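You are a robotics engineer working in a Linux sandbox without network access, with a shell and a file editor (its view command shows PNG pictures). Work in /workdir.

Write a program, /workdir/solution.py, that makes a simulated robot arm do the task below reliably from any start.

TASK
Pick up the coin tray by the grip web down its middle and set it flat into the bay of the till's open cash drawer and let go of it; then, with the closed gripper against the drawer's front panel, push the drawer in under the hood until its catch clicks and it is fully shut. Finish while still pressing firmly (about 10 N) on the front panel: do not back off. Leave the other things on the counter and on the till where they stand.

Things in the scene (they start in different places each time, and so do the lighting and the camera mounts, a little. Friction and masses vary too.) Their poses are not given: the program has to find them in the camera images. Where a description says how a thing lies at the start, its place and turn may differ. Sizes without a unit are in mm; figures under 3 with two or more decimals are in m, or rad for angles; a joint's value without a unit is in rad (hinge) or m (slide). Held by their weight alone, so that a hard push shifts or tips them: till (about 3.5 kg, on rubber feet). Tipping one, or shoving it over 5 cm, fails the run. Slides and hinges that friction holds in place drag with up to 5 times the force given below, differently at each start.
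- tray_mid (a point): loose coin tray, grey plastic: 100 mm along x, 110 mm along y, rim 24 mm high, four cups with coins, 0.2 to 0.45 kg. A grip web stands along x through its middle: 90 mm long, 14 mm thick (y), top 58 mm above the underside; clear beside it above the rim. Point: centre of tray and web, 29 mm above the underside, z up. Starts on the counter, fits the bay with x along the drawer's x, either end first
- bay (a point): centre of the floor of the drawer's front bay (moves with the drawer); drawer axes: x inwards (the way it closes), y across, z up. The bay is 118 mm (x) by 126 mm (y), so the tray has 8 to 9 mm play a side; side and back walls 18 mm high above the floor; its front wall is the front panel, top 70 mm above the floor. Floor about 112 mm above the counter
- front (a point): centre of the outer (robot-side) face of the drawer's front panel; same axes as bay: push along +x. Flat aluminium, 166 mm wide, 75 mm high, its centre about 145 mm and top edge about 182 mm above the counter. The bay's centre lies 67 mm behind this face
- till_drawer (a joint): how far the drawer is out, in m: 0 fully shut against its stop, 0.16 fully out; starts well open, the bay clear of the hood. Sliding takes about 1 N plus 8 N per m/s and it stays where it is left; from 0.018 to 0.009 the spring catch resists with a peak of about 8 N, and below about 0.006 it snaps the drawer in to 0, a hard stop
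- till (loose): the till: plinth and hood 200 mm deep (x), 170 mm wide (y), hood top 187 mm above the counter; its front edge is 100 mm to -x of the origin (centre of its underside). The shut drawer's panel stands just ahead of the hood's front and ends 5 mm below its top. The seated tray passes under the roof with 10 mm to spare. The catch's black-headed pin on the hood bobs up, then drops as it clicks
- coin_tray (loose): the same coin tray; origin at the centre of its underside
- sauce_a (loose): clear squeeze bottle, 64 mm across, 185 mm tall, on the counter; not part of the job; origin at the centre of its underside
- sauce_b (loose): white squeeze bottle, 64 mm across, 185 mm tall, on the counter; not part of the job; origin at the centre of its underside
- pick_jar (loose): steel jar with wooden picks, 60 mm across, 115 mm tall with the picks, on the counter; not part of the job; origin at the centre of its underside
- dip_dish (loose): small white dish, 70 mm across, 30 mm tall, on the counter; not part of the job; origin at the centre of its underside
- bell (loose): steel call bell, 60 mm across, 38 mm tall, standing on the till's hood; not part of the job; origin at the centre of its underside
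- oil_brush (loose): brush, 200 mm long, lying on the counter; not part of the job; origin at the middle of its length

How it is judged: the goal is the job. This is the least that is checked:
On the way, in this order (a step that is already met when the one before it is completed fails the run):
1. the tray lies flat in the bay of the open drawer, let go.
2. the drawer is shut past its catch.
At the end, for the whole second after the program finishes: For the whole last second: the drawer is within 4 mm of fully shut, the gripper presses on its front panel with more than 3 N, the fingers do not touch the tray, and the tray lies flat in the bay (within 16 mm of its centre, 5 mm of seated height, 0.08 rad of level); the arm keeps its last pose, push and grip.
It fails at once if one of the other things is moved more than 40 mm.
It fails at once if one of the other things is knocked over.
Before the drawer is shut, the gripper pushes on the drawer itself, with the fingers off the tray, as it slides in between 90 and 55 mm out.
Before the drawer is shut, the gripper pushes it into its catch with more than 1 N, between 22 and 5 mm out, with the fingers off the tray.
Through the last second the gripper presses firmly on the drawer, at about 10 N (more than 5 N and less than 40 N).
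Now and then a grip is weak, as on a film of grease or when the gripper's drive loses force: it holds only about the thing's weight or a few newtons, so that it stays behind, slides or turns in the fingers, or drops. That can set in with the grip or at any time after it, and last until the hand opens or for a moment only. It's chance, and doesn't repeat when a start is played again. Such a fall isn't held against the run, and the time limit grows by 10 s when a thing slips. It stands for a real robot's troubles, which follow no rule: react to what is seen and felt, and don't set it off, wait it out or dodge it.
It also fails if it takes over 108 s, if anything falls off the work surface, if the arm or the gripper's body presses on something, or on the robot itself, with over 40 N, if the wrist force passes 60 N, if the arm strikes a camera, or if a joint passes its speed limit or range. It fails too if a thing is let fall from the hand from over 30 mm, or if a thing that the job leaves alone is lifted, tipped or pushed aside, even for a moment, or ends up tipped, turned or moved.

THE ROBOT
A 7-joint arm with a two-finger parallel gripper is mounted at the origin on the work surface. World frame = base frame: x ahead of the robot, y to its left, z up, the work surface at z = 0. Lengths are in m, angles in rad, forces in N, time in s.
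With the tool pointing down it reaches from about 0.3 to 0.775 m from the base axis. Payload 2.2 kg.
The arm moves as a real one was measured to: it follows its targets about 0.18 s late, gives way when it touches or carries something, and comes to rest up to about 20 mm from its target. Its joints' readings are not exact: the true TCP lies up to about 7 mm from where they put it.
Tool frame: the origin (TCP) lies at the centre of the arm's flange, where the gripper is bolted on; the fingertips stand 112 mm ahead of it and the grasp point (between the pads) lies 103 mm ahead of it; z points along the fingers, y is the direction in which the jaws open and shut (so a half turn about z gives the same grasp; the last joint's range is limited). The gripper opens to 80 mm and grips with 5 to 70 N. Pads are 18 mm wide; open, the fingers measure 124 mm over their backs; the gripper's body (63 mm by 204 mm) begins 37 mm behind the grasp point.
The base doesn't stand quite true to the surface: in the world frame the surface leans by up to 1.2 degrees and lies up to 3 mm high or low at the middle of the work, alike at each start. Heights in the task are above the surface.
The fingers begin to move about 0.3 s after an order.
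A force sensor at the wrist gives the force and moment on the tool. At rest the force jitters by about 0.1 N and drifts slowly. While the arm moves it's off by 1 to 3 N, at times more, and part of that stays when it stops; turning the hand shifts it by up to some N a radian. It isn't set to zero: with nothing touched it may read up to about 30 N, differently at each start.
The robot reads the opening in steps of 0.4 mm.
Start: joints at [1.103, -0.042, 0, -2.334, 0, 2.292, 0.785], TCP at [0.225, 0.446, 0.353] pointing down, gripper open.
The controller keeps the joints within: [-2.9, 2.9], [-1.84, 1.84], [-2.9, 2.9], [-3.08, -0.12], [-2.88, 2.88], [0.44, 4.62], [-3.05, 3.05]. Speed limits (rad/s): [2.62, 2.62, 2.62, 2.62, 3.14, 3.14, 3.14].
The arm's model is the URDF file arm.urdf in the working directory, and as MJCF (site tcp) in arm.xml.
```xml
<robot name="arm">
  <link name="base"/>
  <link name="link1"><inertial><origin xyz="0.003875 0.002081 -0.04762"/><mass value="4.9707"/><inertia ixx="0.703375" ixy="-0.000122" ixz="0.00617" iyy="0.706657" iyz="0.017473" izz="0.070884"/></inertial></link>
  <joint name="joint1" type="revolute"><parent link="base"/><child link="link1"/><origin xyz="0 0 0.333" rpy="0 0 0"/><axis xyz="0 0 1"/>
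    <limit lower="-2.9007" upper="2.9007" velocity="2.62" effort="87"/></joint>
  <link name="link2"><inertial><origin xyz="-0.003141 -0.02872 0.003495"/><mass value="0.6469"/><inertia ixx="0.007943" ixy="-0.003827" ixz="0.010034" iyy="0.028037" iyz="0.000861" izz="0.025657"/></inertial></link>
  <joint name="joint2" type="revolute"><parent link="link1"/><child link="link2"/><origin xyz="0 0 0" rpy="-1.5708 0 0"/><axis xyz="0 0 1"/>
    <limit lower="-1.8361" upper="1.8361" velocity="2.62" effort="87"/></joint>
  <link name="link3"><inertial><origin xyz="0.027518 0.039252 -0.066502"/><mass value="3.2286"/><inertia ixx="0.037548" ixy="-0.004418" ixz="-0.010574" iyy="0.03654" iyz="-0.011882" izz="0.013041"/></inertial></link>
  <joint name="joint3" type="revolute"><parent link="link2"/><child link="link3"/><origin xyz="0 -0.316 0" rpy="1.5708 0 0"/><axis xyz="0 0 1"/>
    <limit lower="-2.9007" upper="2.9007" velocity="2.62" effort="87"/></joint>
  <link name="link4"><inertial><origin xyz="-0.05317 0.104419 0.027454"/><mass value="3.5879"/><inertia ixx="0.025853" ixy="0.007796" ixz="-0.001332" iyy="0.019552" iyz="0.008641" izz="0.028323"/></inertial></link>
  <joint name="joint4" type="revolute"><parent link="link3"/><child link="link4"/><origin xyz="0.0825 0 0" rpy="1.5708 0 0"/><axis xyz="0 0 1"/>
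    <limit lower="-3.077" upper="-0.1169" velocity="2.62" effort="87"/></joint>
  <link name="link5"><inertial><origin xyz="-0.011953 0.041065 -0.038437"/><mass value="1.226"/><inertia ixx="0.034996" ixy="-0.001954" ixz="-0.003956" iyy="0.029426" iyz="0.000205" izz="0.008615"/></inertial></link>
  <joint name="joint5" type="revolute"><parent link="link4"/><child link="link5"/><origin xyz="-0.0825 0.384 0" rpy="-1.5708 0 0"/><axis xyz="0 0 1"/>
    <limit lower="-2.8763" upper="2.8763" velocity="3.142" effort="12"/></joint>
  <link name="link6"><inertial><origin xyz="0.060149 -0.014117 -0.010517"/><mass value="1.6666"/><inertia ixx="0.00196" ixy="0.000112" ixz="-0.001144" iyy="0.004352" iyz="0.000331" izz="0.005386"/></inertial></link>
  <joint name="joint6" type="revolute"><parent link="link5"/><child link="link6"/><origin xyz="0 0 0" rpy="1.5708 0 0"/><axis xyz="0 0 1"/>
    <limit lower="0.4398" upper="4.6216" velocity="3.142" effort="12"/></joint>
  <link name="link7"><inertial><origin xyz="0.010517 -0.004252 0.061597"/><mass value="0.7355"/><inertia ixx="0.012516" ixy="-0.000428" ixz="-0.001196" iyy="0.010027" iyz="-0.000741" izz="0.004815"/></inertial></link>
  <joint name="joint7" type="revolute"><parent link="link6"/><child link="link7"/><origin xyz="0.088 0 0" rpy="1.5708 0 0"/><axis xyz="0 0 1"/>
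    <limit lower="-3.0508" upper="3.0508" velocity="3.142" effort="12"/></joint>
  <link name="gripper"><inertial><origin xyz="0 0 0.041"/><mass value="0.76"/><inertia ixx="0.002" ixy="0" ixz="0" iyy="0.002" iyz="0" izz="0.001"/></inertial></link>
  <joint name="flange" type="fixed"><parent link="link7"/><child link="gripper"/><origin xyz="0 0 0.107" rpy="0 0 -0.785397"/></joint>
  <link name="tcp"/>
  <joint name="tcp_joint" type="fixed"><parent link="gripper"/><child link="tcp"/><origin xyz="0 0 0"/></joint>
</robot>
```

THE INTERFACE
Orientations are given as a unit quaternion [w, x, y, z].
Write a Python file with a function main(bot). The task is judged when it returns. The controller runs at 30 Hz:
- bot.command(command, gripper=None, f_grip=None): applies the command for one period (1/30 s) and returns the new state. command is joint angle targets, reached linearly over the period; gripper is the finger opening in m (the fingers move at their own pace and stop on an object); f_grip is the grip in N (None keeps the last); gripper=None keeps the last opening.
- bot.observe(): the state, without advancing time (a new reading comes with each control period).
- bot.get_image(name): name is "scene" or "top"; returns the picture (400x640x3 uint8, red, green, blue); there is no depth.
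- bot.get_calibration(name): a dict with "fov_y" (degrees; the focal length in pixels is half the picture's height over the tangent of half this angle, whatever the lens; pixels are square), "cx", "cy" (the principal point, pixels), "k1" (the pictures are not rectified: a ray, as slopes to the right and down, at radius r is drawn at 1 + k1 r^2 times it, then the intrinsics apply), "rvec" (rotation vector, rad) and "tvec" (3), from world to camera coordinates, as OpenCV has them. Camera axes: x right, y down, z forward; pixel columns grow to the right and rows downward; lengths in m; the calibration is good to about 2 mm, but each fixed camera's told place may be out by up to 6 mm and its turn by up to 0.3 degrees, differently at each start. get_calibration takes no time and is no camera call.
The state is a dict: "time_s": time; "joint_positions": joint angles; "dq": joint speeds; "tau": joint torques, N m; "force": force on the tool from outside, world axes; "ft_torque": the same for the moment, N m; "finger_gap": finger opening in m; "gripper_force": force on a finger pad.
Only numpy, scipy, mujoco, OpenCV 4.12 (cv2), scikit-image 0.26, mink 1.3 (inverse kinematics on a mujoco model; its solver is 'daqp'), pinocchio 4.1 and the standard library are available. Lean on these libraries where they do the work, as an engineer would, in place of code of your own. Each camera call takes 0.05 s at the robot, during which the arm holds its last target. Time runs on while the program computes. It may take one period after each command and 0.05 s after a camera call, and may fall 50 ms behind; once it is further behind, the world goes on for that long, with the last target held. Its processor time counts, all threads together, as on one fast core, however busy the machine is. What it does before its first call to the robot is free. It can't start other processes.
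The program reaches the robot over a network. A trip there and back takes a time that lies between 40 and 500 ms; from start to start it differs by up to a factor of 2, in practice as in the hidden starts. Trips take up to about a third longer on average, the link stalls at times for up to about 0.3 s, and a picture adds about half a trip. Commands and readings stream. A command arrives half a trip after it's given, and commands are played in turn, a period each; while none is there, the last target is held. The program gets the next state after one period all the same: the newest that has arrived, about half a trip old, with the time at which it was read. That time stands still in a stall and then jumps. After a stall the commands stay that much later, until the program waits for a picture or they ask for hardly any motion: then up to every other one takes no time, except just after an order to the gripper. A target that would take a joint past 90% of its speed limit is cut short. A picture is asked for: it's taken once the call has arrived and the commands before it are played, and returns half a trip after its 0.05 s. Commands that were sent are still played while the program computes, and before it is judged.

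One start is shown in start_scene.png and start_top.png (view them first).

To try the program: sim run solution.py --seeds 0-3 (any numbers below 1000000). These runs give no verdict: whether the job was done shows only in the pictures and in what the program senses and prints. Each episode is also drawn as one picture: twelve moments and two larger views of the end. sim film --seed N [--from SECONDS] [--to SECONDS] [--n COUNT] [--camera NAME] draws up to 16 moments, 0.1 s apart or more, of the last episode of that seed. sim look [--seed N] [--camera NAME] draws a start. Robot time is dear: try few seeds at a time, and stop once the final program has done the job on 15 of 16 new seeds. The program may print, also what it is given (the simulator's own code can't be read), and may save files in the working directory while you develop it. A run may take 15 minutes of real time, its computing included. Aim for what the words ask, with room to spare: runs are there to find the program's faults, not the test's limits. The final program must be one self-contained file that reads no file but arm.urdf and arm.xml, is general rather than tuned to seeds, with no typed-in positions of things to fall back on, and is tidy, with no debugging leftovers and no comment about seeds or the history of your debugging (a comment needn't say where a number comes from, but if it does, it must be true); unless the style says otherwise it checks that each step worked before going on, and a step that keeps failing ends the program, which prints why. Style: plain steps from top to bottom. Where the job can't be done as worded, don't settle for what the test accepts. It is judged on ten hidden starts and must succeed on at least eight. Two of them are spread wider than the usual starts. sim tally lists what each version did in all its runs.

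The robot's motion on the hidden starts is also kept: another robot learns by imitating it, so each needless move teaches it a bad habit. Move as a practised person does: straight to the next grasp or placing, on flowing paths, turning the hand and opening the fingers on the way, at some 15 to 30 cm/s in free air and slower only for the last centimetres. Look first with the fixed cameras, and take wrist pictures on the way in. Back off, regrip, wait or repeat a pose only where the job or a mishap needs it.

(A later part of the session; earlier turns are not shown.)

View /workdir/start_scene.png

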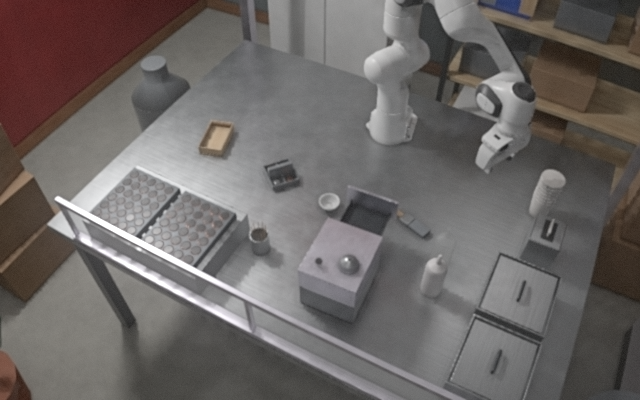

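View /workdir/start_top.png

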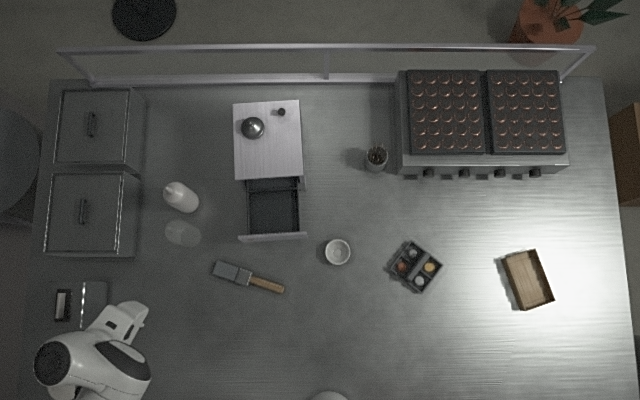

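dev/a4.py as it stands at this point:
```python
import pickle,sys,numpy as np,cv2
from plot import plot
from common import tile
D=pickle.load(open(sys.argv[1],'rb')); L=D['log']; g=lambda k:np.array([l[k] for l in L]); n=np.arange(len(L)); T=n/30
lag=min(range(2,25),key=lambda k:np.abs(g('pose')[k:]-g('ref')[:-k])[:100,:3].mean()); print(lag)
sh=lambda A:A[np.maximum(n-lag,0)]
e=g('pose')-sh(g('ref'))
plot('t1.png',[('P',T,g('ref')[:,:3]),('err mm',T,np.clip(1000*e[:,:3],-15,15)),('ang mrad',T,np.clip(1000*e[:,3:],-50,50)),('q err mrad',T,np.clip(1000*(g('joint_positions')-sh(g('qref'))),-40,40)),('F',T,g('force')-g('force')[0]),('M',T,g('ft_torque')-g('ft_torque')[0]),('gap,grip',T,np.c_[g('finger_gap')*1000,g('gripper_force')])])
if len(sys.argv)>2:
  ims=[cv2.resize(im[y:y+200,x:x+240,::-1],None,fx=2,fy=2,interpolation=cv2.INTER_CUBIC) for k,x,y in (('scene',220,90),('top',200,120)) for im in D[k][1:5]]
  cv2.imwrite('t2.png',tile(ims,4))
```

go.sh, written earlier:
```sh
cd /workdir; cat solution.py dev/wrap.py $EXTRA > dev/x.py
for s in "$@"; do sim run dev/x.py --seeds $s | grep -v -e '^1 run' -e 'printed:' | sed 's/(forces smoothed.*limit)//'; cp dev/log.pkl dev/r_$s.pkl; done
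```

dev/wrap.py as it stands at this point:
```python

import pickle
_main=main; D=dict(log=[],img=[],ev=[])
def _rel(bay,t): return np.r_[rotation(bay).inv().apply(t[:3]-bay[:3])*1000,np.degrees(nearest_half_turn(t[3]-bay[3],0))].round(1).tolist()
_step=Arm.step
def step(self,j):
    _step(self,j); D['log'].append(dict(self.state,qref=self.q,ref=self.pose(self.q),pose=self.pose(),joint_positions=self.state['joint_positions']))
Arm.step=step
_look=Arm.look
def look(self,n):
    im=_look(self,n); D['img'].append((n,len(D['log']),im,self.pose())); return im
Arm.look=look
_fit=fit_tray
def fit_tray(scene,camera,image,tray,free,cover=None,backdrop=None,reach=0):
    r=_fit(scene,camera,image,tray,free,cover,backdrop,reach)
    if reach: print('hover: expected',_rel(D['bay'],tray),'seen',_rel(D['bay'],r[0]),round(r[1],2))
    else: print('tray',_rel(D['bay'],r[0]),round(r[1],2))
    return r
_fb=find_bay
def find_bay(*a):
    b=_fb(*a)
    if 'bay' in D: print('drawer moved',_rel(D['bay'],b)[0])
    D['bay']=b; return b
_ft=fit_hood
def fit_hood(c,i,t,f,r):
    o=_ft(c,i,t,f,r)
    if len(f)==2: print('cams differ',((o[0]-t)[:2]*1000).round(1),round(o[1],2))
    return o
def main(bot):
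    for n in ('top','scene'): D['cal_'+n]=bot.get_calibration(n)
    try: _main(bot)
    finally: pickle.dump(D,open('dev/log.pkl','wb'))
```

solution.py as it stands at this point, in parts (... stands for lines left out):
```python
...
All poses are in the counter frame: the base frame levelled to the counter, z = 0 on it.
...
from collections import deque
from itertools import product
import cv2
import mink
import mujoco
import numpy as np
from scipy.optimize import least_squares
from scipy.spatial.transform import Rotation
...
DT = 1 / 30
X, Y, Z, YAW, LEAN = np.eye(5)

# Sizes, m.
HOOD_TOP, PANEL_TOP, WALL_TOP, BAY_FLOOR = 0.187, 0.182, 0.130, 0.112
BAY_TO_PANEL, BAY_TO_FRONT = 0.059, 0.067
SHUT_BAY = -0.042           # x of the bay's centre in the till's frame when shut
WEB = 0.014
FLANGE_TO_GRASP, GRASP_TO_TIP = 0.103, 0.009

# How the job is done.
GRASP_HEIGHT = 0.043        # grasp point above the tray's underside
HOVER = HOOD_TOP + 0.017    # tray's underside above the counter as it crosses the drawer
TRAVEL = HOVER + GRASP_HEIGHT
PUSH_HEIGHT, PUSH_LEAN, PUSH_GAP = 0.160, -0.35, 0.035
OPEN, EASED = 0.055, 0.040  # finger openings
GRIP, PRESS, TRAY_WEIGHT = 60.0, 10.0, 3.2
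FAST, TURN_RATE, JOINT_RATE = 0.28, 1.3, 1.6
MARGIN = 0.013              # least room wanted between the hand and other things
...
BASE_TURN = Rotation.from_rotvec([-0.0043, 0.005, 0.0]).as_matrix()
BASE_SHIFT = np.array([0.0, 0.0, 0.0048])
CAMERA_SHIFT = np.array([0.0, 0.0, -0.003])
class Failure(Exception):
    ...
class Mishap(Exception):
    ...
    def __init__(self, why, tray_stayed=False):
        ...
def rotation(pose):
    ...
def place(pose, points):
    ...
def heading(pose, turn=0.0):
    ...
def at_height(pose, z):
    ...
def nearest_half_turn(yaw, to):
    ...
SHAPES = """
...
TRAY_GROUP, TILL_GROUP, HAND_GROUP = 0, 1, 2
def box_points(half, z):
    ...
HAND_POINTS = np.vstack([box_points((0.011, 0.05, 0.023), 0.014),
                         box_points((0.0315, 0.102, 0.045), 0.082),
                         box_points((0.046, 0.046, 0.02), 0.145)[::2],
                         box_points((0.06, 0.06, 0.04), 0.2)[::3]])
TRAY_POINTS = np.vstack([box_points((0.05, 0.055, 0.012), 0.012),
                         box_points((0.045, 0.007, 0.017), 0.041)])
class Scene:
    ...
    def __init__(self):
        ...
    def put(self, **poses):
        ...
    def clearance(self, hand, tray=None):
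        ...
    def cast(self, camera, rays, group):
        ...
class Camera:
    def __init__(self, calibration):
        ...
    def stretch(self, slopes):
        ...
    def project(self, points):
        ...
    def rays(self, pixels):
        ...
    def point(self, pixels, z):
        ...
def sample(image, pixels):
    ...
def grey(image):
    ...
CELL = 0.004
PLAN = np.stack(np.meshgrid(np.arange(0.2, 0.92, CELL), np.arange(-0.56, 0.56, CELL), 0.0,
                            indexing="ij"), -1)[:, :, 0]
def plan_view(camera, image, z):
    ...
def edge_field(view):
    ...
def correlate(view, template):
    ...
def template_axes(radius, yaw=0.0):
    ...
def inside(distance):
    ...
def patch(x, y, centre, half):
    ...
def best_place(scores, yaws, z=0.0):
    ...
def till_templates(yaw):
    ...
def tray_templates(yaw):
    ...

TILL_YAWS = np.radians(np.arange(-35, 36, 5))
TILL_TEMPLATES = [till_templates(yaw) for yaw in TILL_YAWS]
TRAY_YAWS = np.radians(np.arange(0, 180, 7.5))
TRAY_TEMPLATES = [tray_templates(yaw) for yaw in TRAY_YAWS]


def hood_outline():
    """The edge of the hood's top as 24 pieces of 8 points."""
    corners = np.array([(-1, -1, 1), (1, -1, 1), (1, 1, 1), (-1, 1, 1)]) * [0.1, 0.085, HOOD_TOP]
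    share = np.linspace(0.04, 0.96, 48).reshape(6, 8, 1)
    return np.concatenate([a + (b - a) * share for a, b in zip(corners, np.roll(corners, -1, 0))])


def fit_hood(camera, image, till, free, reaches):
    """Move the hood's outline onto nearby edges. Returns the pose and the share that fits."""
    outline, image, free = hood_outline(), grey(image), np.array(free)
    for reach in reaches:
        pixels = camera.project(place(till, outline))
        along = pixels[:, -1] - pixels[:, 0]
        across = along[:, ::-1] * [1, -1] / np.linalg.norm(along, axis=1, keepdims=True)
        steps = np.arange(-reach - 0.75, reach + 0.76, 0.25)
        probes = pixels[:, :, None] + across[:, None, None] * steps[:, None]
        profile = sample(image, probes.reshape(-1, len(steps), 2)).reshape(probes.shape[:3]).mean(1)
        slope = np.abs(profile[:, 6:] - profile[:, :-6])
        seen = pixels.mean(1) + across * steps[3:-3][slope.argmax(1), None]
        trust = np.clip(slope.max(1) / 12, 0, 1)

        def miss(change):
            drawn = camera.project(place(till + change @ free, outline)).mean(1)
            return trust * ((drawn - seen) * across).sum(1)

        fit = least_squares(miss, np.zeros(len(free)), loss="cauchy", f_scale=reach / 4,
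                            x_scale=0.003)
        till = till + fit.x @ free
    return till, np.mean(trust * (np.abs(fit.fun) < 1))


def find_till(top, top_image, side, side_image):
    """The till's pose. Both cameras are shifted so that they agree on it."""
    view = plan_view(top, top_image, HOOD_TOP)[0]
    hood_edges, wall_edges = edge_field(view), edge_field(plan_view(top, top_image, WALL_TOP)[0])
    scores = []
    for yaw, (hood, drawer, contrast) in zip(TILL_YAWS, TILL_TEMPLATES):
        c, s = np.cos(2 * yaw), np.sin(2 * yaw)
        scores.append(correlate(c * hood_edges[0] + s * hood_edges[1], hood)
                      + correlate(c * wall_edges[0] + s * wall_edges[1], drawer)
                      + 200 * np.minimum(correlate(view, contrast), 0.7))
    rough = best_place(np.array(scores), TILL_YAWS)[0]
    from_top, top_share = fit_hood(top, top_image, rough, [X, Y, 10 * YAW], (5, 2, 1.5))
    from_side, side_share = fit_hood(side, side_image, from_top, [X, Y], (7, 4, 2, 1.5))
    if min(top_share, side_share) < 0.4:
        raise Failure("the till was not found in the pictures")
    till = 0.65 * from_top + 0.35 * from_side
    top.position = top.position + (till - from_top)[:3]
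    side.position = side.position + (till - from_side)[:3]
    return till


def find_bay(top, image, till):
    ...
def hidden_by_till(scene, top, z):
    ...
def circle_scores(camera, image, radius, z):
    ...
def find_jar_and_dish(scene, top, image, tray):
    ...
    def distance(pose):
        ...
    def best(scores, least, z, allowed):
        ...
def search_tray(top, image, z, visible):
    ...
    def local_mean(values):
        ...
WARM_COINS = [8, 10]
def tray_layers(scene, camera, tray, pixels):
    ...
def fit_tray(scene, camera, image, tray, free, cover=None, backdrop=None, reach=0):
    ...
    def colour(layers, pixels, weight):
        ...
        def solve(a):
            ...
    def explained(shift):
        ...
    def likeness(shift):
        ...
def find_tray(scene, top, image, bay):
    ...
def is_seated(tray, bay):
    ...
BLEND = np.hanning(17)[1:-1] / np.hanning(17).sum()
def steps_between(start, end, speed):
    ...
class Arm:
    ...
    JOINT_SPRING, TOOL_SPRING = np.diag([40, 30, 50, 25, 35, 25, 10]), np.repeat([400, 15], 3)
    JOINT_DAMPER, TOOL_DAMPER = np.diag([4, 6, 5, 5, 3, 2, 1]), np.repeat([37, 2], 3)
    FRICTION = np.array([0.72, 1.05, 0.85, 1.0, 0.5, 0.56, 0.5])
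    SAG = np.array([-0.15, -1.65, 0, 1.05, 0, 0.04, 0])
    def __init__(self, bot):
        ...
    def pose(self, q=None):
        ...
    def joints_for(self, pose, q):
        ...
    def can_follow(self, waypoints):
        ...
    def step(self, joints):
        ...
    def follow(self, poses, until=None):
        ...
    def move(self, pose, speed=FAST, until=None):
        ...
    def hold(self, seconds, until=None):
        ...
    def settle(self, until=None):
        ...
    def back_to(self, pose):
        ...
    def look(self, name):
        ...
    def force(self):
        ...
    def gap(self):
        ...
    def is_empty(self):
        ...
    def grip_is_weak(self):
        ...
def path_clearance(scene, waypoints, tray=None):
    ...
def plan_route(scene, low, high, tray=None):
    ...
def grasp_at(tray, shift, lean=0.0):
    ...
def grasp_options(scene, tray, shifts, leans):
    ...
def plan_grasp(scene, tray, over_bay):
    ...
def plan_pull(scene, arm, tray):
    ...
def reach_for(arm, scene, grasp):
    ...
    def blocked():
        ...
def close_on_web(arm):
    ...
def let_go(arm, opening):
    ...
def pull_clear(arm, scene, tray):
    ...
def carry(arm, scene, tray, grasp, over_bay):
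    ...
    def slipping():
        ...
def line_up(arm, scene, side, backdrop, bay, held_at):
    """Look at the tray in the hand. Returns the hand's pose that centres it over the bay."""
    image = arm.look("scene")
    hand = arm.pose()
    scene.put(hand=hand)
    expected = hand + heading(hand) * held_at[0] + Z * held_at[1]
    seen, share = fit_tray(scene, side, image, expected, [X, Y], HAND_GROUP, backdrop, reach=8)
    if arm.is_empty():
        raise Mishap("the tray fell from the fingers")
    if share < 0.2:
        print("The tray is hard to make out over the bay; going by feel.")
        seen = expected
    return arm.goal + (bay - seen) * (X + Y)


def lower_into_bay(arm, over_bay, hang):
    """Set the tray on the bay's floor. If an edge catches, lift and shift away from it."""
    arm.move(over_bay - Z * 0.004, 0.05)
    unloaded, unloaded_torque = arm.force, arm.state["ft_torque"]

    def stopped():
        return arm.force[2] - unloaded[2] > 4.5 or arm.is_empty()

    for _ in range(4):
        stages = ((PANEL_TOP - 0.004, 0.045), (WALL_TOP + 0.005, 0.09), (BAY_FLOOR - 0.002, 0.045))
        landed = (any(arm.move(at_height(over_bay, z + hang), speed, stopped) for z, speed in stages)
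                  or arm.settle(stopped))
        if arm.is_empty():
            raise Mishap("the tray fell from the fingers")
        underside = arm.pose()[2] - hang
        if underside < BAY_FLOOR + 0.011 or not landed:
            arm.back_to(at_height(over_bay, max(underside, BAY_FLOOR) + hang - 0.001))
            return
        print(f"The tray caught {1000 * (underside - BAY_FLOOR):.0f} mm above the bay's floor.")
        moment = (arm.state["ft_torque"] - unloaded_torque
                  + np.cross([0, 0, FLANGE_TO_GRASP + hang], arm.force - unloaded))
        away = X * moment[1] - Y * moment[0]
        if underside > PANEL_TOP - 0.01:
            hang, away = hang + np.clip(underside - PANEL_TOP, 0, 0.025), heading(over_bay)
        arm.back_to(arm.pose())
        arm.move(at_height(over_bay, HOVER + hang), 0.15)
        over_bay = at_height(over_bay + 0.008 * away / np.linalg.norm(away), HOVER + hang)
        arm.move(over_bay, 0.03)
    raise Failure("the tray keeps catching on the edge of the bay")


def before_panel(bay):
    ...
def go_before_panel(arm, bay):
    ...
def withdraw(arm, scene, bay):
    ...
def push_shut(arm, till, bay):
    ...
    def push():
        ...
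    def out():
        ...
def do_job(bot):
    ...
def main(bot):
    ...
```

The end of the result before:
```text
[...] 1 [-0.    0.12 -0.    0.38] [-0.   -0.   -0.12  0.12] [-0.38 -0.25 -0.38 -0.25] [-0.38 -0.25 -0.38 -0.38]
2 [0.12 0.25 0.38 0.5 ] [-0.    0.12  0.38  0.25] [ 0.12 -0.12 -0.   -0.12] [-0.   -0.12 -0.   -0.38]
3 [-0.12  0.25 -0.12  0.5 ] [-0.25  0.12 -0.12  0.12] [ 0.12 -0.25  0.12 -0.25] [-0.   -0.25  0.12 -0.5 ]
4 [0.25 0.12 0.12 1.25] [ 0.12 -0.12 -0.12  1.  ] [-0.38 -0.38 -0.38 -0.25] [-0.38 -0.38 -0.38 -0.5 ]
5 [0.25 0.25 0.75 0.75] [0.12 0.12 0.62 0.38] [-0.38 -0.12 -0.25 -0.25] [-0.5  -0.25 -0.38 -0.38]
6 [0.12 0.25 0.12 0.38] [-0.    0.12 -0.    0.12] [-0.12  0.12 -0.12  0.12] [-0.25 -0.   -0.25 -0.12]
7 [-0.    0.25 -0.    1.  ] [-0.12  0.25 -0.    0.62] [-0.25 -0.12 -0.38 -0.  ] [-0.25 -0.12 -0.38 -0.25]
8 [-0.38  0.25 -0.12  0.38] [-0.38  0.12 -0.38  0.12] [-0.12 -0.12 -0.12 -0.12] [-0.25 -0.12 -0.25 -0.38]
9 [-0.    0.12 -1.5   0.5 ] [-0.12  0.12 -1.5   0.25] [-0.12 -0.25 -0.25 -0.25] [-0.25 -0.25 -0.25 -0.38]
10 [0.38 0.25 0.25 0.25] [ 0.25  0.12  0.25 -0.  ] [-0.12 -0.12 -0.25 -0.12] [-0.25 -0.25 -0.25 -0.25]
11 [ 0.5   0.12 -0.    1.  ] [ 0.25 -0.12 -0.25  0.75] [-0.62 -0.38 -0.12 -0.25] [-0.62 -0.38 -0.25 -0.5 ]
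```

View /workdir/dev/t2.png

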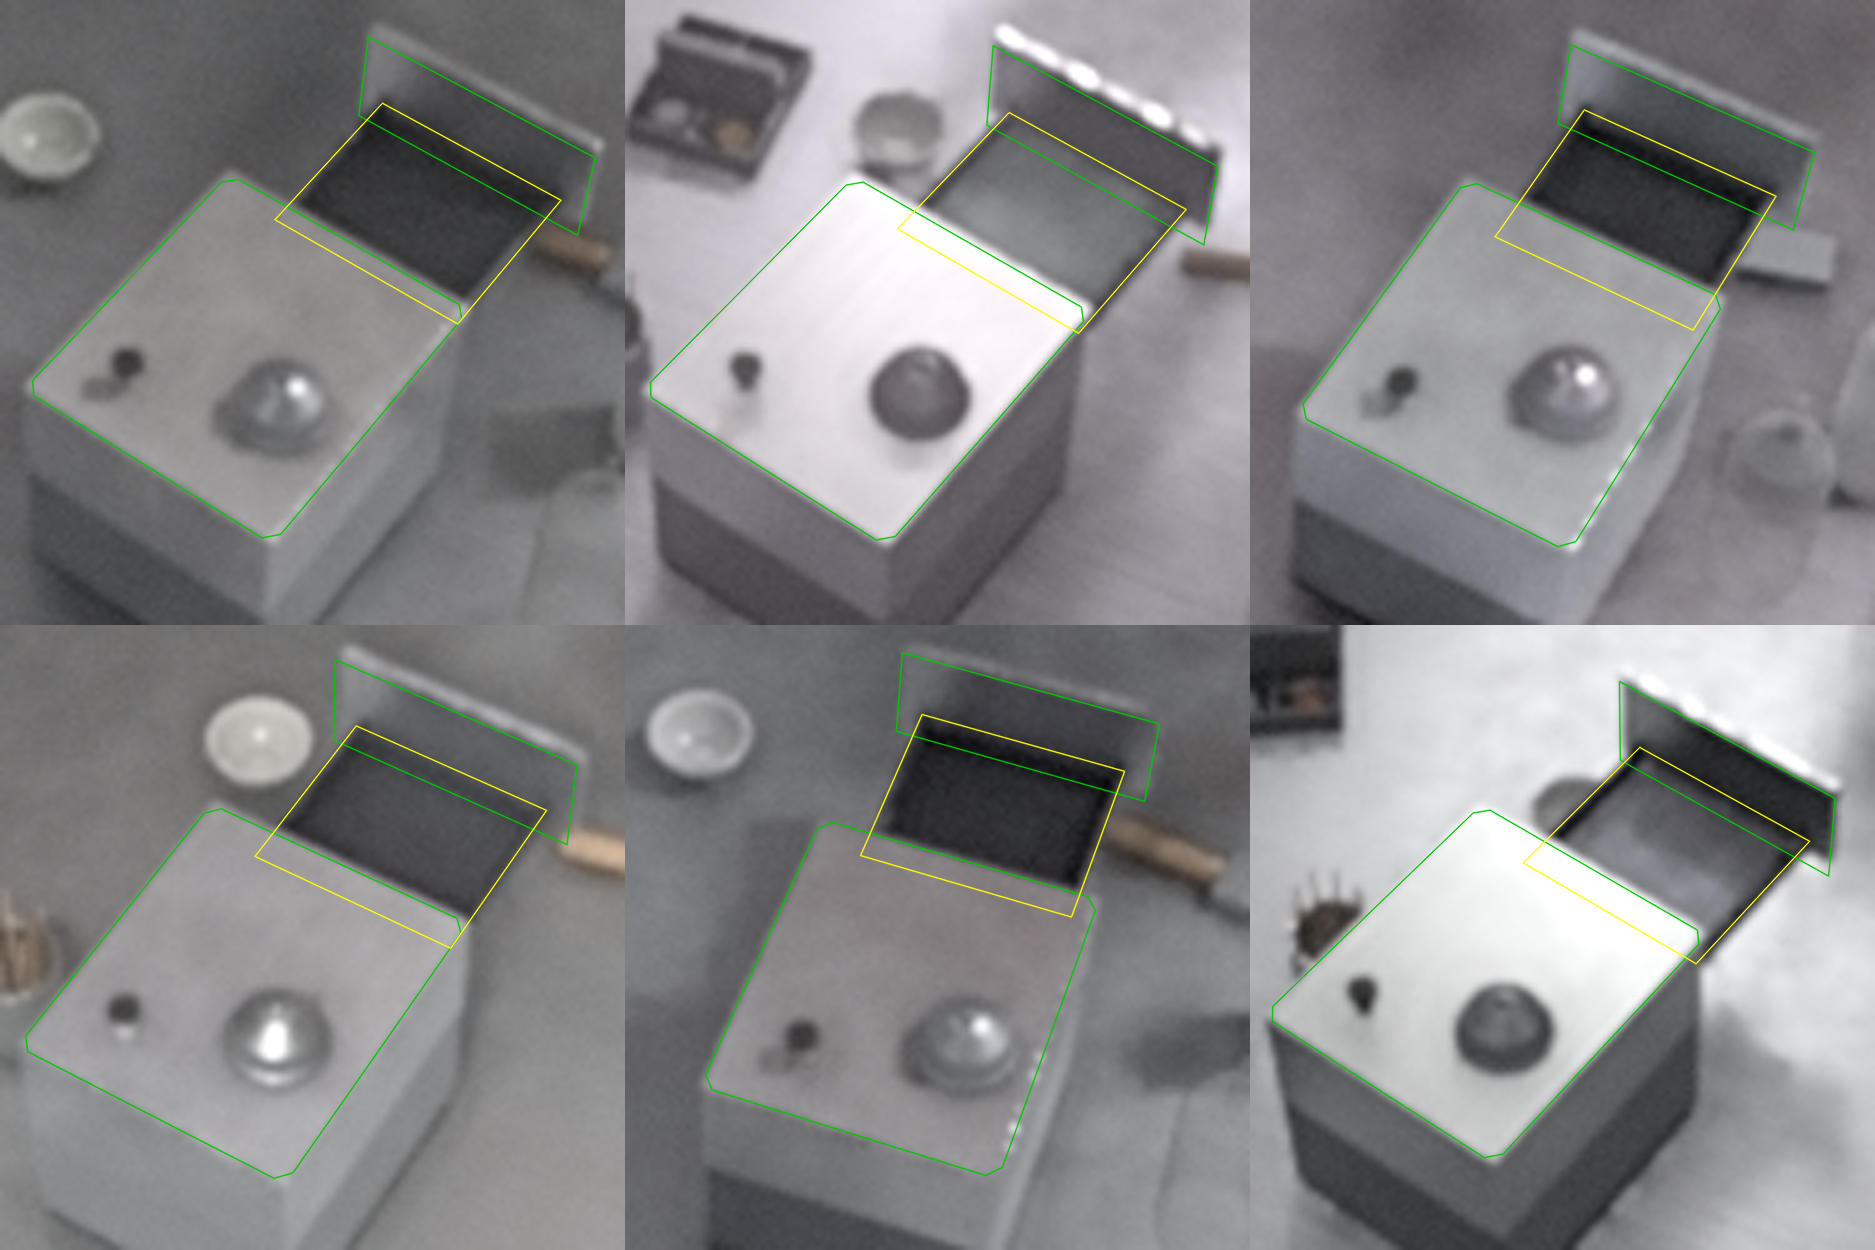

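```bash
cd /workdir; cat > dev/t8.py <<'E'
import sys; sys.path.insert(0,'/workdir')
from solution import *
import pickle
for f in ('r_1','r_3','e2_0','e2_3','e2_7'):
    D=pickle.load(open(f'dev/{f}.pkl','rb')); L=D['log']; i=D['img'][-1][1]+1 if 'img' in D else D['marks'][1]+3
    F=L[-1]['force']-L[i]['force']; M=L[-1]['ft_torque']-L[i]['ft_torque']; R=rotation(L[-1]['pose']).as_matrix()
    a=np.cross(-R[:,2],F); M=M-np.cross(R[:,0]*.009,F); print(f,F.round(1),M.round(2),'lever to tip',(a@M/(a@a)).round(3))
E
python dev/t8.py; python - <<'E'
s=open('solution.py').read()
def rep(a,b):
    global s
    assert s.count(a)==1,(a,s.count(a)); s=s.replace(a,b)
def between(a,b,new):
    global s
    i=s.index(a); j=s.index(b,i); s=s[:i]+new+s[j:]
rep("def fit_hood(camera, image, till, free, reaches):","def fit_hood(camera, image, till, free, reaches, back_weight):")
rep("    outline, image, free = hood_outline(), grey(image), np.array(free)\n","""    outline, image, free = hood_outline(), grey(image) ** GAMMA, np.array(free)
    weight = np.interp(outline[:, :, 0].mean(1), (-0.1, 0.1), (1, back_weight))
""")
rep("        trust = np.clip(slope.max(1) / 12, 0, 1)\n","""        trust = np.clip(np.ptp(profile ** (1 / GAMMA), axis=1) / 15, 0, 1)
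""")
rep("""        fit = least_squares(miss, np.zeros(len(free)), loss="cauchy", f_scale=reach / 4,
                            x_scale=0.003)
        till = till + fit.x @ free
    return till, np.mean(trust * (np.abs(fit.fun) < 1))""","""        bias = weight if reach == reaches[-1] else 1.0
        fit = least_squares(lambda change: bias * miss(change), np.zeros(len(free)),
                            loss="cauchy", f_scale=reach / 3, x_scale=0.003)
        share = np.mean(trust * (np.abs(miss(fit.x)) < 1.5))
        till = till + fit.x @ free
    return till, share""")
rep("(5, 2, 1.5))","(5, 2.5, 2), 1.0)")
rep("    from_side, side_share = fit_hood(side, side_image, from_top, [X, Y], (7, 4, 2, 1.5))","""    # Seen from the side, the hood's front edge is the truest, and it is next to the bay.
    from_side, side_share = fit_hood(side, side_image, from_top, [X, Y], (7, 4, 2.5, 2), 0.25)""")
rep("def hood_outline():","GAMMA = 2.2\n\n\ndef hood_outline():")
rep("    return arm.goal + (bay - seen) * (X + Y)","    return arm.goal + (hand - arm.goal + bay - seen) * (X + Y)")
between("    def stopped():","    raise Failure(\"the tray keeps",'''    pressed = deque([False], 3)

    def stopped():
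        pressed.append(arm.force[2] - unloaded[2] > 3.5)
        return all(pressed) or arm.is_empty()

    for _ in range(5):
        stages = [(z + hang, speed) for z, speed in ((PANEL_TOP - 0.004, 0.05),
                  (WALL_TOP + 0.005, 0.09), (BAY_FLOOR - 0.002, 0.045)) if z + hang < arm.goal[2]]
        landed = (any(arm.move(at_height(over_bay, z), speed, stopped) for z, speed in stages)
                  or arm.settle(stopped))
        if arm.is_empty():
            raise Mishap("the tray fell from the fingers")
        touch = arm.pose()[2]
        underside = touch - hang
        if underside < BAY_FLOOR + 0.011 or not landed:
            arm.back_to(at_height(over_bay, min(touch, arm.goal[2] + 0.012) - 0.001))
            return
        print(f"The tray caught {1000 * (underside - BAY_FLOOR):.0f} mm above the bay's floor.")
        moment = (arm.state["ft_torque"] - unloaded_torque
                  + np.cross([0, 0, SENSOR_TO_GRASP + hang], arm.force - unloaded))
        away = X * moment[1] - Y * moment[0]
        if underside > PANEL_TOP - 0.01:
            hang, away = np.clip(touch - PANEL_TOP, hang, hang + 0.025), heading(over_bay)
        arm.back_to(at_height(over_bay, touch))
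        arm.move(at_height(over_bay, touch + 0.012), 0.06)
        over_bay = at_height(over_bay + 0.007 * away / np.linalg.norm(away), touch + 0.012)
        arm.move(over_bay, 0.02)
        arm.hold(0.3)
        pressed.append(False)
''')
rep("FLANGE_TO_GRASP, GRASP_TO_TIP = 0.103, 0.009","SENSOR_TO_GRASP, FLANGE_TO_GRASP, GRASP_TO_TIP = 0.21, 0.103, 0.009")
open('solution.py','w').write(s)
s=open('dev/wrap.py').read()
rep("def fit_hood(c,i,t,f,r):\n    o=_ft(c,i,t,f,r)","def fit_hood(c,i,t,f,*r):\n    o=_ft(c,i,t,f,*r)")
open('dev/wrap.py','w').write(s)
E
cd dev; python t7.py | cut -c1-60; python hv.py 4 1 3
```

```text
r_1 [-9.  -3.2  4.8] [-0.59  1.5  -0.09] lever to tip 0.215
r_3 [-9.4 -1.4  5.5] [-0.28  1.56 -0.08] lever to tip 0.222
e2_0 [-17.8  -1.3   7.8] [-0.48  2.97 -0.38] lever to tip 0.219
e2_3 [-16.6  -2.2  10.6] [-0.43  2.63 -0.1 ] lever to tip 0.226
e2_7 [-16.5  -1.7  10.8] [-0.44  2.54 -0.24] lever to tip 0.224
0 [0.5  0.75 0.5  0.38] [0.38 0.62 0.38 0.12] [-0.   -0.   -
1 [-0.    0.12  0.12  0.25] [-0.12 -0.   -0.   -0.  ] [-0.38
2 [0.25 0.5  0.25 0.38] [-0.    0.38  0.25 -0.  ] [ 0.12 -0.
3 [-0.    0.38 -0.25  0.38] [-0.12  0.25 -0.25 -0.  ] [ 0.12
4 [-0.    1.12  0.38  0.38] [-0.    0.88  0.12  0.12] [-0.38
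5 [0.38 0.62 0.62 0.38] [0.25 0.5  0.62 0.12] [-0.25 -0.38 -
6 [-0.    0.38  0.25  0.25] [-0.12  0.25  0.12 -0.12] [-0.12
7 [ 0.12  1.   -0.    0.38] [-0.    1.   -0.12  0.12] [-0.12
8 [-0.62  0.25  0.12  0.38] [-0.62  0.12 -0.12  0.12] [-0.12
9 [ 0.25  0.38 -1.75  0.38] [ 0.25  0.25 -1.75 -0.  ] [-0.12
10 [0.5  0.25 0.25 0.38] [0.25 0.12 0.12 0.12] [-0.12 -0.25 
11 [0.38 0.88 0.25 0.25] [-0.    0.62 -0.    0.12] [-0.38 -0
4 [-7.1  2.6] 0.5847949829433041
1 [-11.4  10.6] 0.4017484177468458
3 [3.9 3.7] 0.5820058517753792
```

```bash
cd /workdir; python - <<'E'
s=open('solution.py').read()
a='''        touch = arm.pose()[2]
        underside = touch - hang
        if underside < BAY_FLOOR + 0.011 or not landed:
            arm.back_to(at_height(over_bay, min(touch, arm.goal[2] + 0.012) - 0.001))
            return
'''
b='''        touch = arm.pose()[2]
        underside = touch - hang
        if underside < BAY_FLOOR + 0.011:
            if landed:
                arm.back_to(at_height(over_bay, touch - 0.001))
            return
'''
assert a in s; s=s.replace(a,b)
a="or arm.settle(stopped))"; assert a in s
s=s.replace(a,"or arm.settle(stopped)\n                  or arm.hold(0.5, lambda: stopped() or arm.pose()[2] < BAY_FLOOR + hang + 0.004))")
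s=s.replace("arm.back_to(at_height(over_bay, touch - 0.001))","arm.back_to(at_height(over_bay, touch - 0.001))").replace("            if landed:\n                arm.back_to","            if all(pressed):\n                arm.back_to")
a=s.index("        landed = (any("); b=s.index("        if arm.is_empty():",a)
s=s[:a]+'''        if not (any(arm.move(at_height(over_bay, z), speed, stopped) for z, speed in stages)
                or arm.settle(stopped)):
            arm.hold(0.6, lambda: stopped() or arm.pose()[2] - hang < BAY_FLOOR + 0.004)
'''+s[b:]
open('solution.py','w').write(s)
E
bash dev/go.sh 4 0 7 11 10 103 137 135
```

```text
seed 4: ran (22.07 s, 0.83 s of it while the program computed)
  peaks : {'wrist_N': 12.46, 'joint_speed': 0.35}
    cams differ [-7.4 -1.8] 1.0
    tray [-35.3, -287.0, 0.0, -74.7] 0.62
    hover: expected [0.5, 1.3, 204.8, 0.3] seen [-8.6, 1.7, 204.8, 0.3] 0.58
    drawer moved 0.5
    tray [3.5, 0.1, 112.0, -1.3] 0.54
    The drawer is shut; pressing on it with 8.8 N.
seed 4 drawn, picture: /workdir/pics/film_25_4.png
seed 0: ran (19.41 s, 0.82 s of it while the program computed)
  peaks : {'wrist_N': 10.75, 'joint_speed': 0.34}
    cams differ [-6.2  1.8] 1.0
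    tray [109.4, -365.5, 0.0, -32.9] 0.56
    hover: expected [-0.0, 0.9, 203.8, 0.2] seen [-2.8, 0.1, 203.8, 0.2] 0.44
    drawer moved 0.5
    tray [3.1, 3.2, 112.0, -0.4] 0.53
    The drawer is shut; pressing on it with 9.5 N.
seed 0 drawn, picture: /workdir/pics/film_26_0.png
seed 7: ran (20.22 s, 0.78 s of it while the program computed)
  peaks : {'wrist_N': 11.67, 'joint_speed': 0.36}
    cams differ [-5.5  4.5] 0.99
    tray [-72.9, -453.0, 0.0, -60.9] 0.6
    hover: expected [-0.1, 2.0, 203.3, 0.1] seen [-4.3, 5.5, 203.3, 0.1] 0.61
    drawer moved 0.0
    tray [1.1, -1.8, 112.0, -0.5] 0.45
    The drawer is shut; pressing on it with 8.8 N.
seed 7 drawn, picture: /workdir/pics/film_27_7.png
seed 11: ran (21.69 s, 0.82 s of it while the program computed)
  peaks : {'wrist_N': 11.8, 'joint_speed': 0.36}
    cams differ [ 2.9 -7. ] 1.0
    tray [-44.0, -385.2, 0.0, -49.0] 0.66
    hover: expected [0.2, 0.9, 204.5, 0.2] seen [-6.9, 1.3, 204.5, 0.2] 0.65
    drawer moved 0.5
    tray [2.3, -0.7, 112.0, -0.8] 0.51
    The drawer is shut; pressing on it with 8.6 N.
seed 11 drawn, picture: /workdir/pics/film_28_11.png
seed 10: ran (19.41 s, 0.87 s of it while the program computed)
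  peaks : {'wrist_N': 11.73, 'joint_speed': 0.35}
    cams differ [5.8 6.4] 1.0
    tray [144.8, -197.1, 0.0, -37.4] 0.54
    hover: expected [0.6, 1.3, 204.4, 0.2] seen [4.0, 8.0, 204.4, 0.2] 0.52
    drawer moved 0.5
    tray [1.5, -0.1, 112.0, -0.8] 0.57
    The drawer is shut; pressing on it with 9.1 N.
seed 10 drawn, picture: /workdir/pics/film_29_10.png
seed 103: ran (24.06 s, 0.92 s of it while the program computed)
  peaks : {'wrist_N': 12.01, 'joint_speed': 0.54}
    cams differ [  1.3 -13.5] 0.99
    tray [-32.4, -77.5, 0.0, 63.7] 0.63
    hover: expected [0.7, 0.8, 204.0, 0.1] seen [-9.2, 8.1, 204.0, 0.1] 0.45
    drawer moved 0.5
    tray [1.9, -1.5, 112.0, -0.5] 0.53
    The drawer is shut; pressing on it with 10.2 N.
seed 103 drawn, picture: /workdir/pics/film_30_103.png
seed 137: ran (24.24 s, 0.88 s of it while the program computed)
  peaks : {'wrist_N': 9.7, 'joint_speed': 0.45}
    cams differ [-2.4 -8.7] 0.79
    tray [-77.1, -72.3, 0.0, 18.3] 0.44
    hover: expected [1.0, 0.4, 202.6, 0.2] seen [2.5, 8.2, 202.6, 0.2] 0.57
    drawer moved 0.5
    tray [0.7, -1.5, 112.0, -1.6] 0.38
    The drawer is shut; pressing on it with 9.3 N.
seed 137 drawn, picture: /workdir/pics/film_31_137.png
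seed 135: ran (20.38 s, 0.89 s of it while the program computed)
  peaks : {'wrist_N': 9.79, 'joint_speed': 0.38}
    cams differ [6.7 8.3] 1.0
    tray [-99.9, -103.4, 0.0, 1.9] 0.54
    hover: expected [0.6, 0.9, 203.8, 0.2] seen [-1.5, 5.2, 203.8, 0.2] 0.48
    drawer moved 0.0
    tray [1.1, -0.4, 112.0, -0.9] 0.46
    The drawer is shut; pressing on it with 8.8 N.
seed 135 drawn, picture: /workdir/pics/film_32_135.png
```

View /workdir/pics/film_30_103.png

```bash
cd /workdir/dev; python a4.py r_4.pkl; cd ..; sim tally | tail -8
```

View /workdir/dev/t1.png

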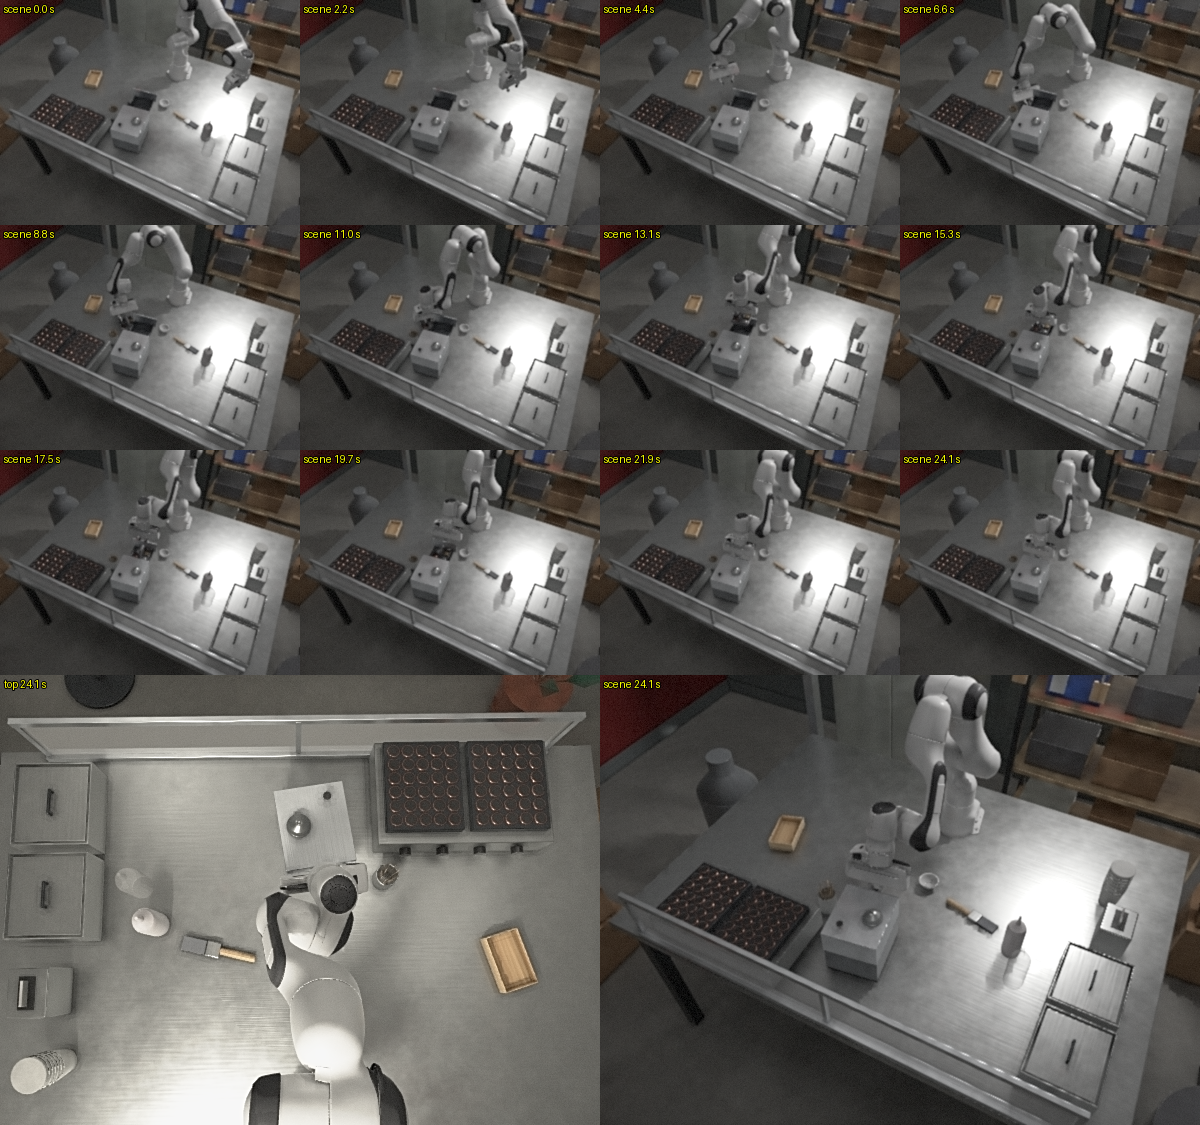

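```text
10
version 2, dev/grab.py: 10 runs, on seeds 2-11; peak wrist force 0 N, highest fall 0 mm, largest shift of a thing to be left alone 0 mm
version 3, dev/x.py: 1 runs, on seeds 0; peak wrist force 1 N, highest fall 0 mm, largest shift of a thing to be left alone 0 mm
version 4, dev/x.py: 1 runs, on seeds 4; peak wrist force 13 N, highest fall 0 mm, largest shift of a thing to be left alone 0 mm
version 5, dev/x.py: 3 runs, on seeds 1-2,4; peak wrist force 12 N, highest fall 0 mm, largest shift of a thing to be left alone 0 mm
version 6, dev/x.py: 4 runs, on seeds 0-1,3,7; peak wrist force 20 N, highest fall 11 mm, largest shift of a thing to be left alone 0 mm
version 7, dev/x.py: 3 runs, on seeds 1,3-4; peak wrist force 12 N, highest fall 0 mm, largest shift of a thing to be left alone 0 mm
version 8, dev/x.py: 8 runs, on seeds 0,4,7,10-11,103,135,137; peak wrist force 12 N, highest fall 0 mm, largest shift of a thing to be left alone 0 mm
The program as it stands hasn't run.
```

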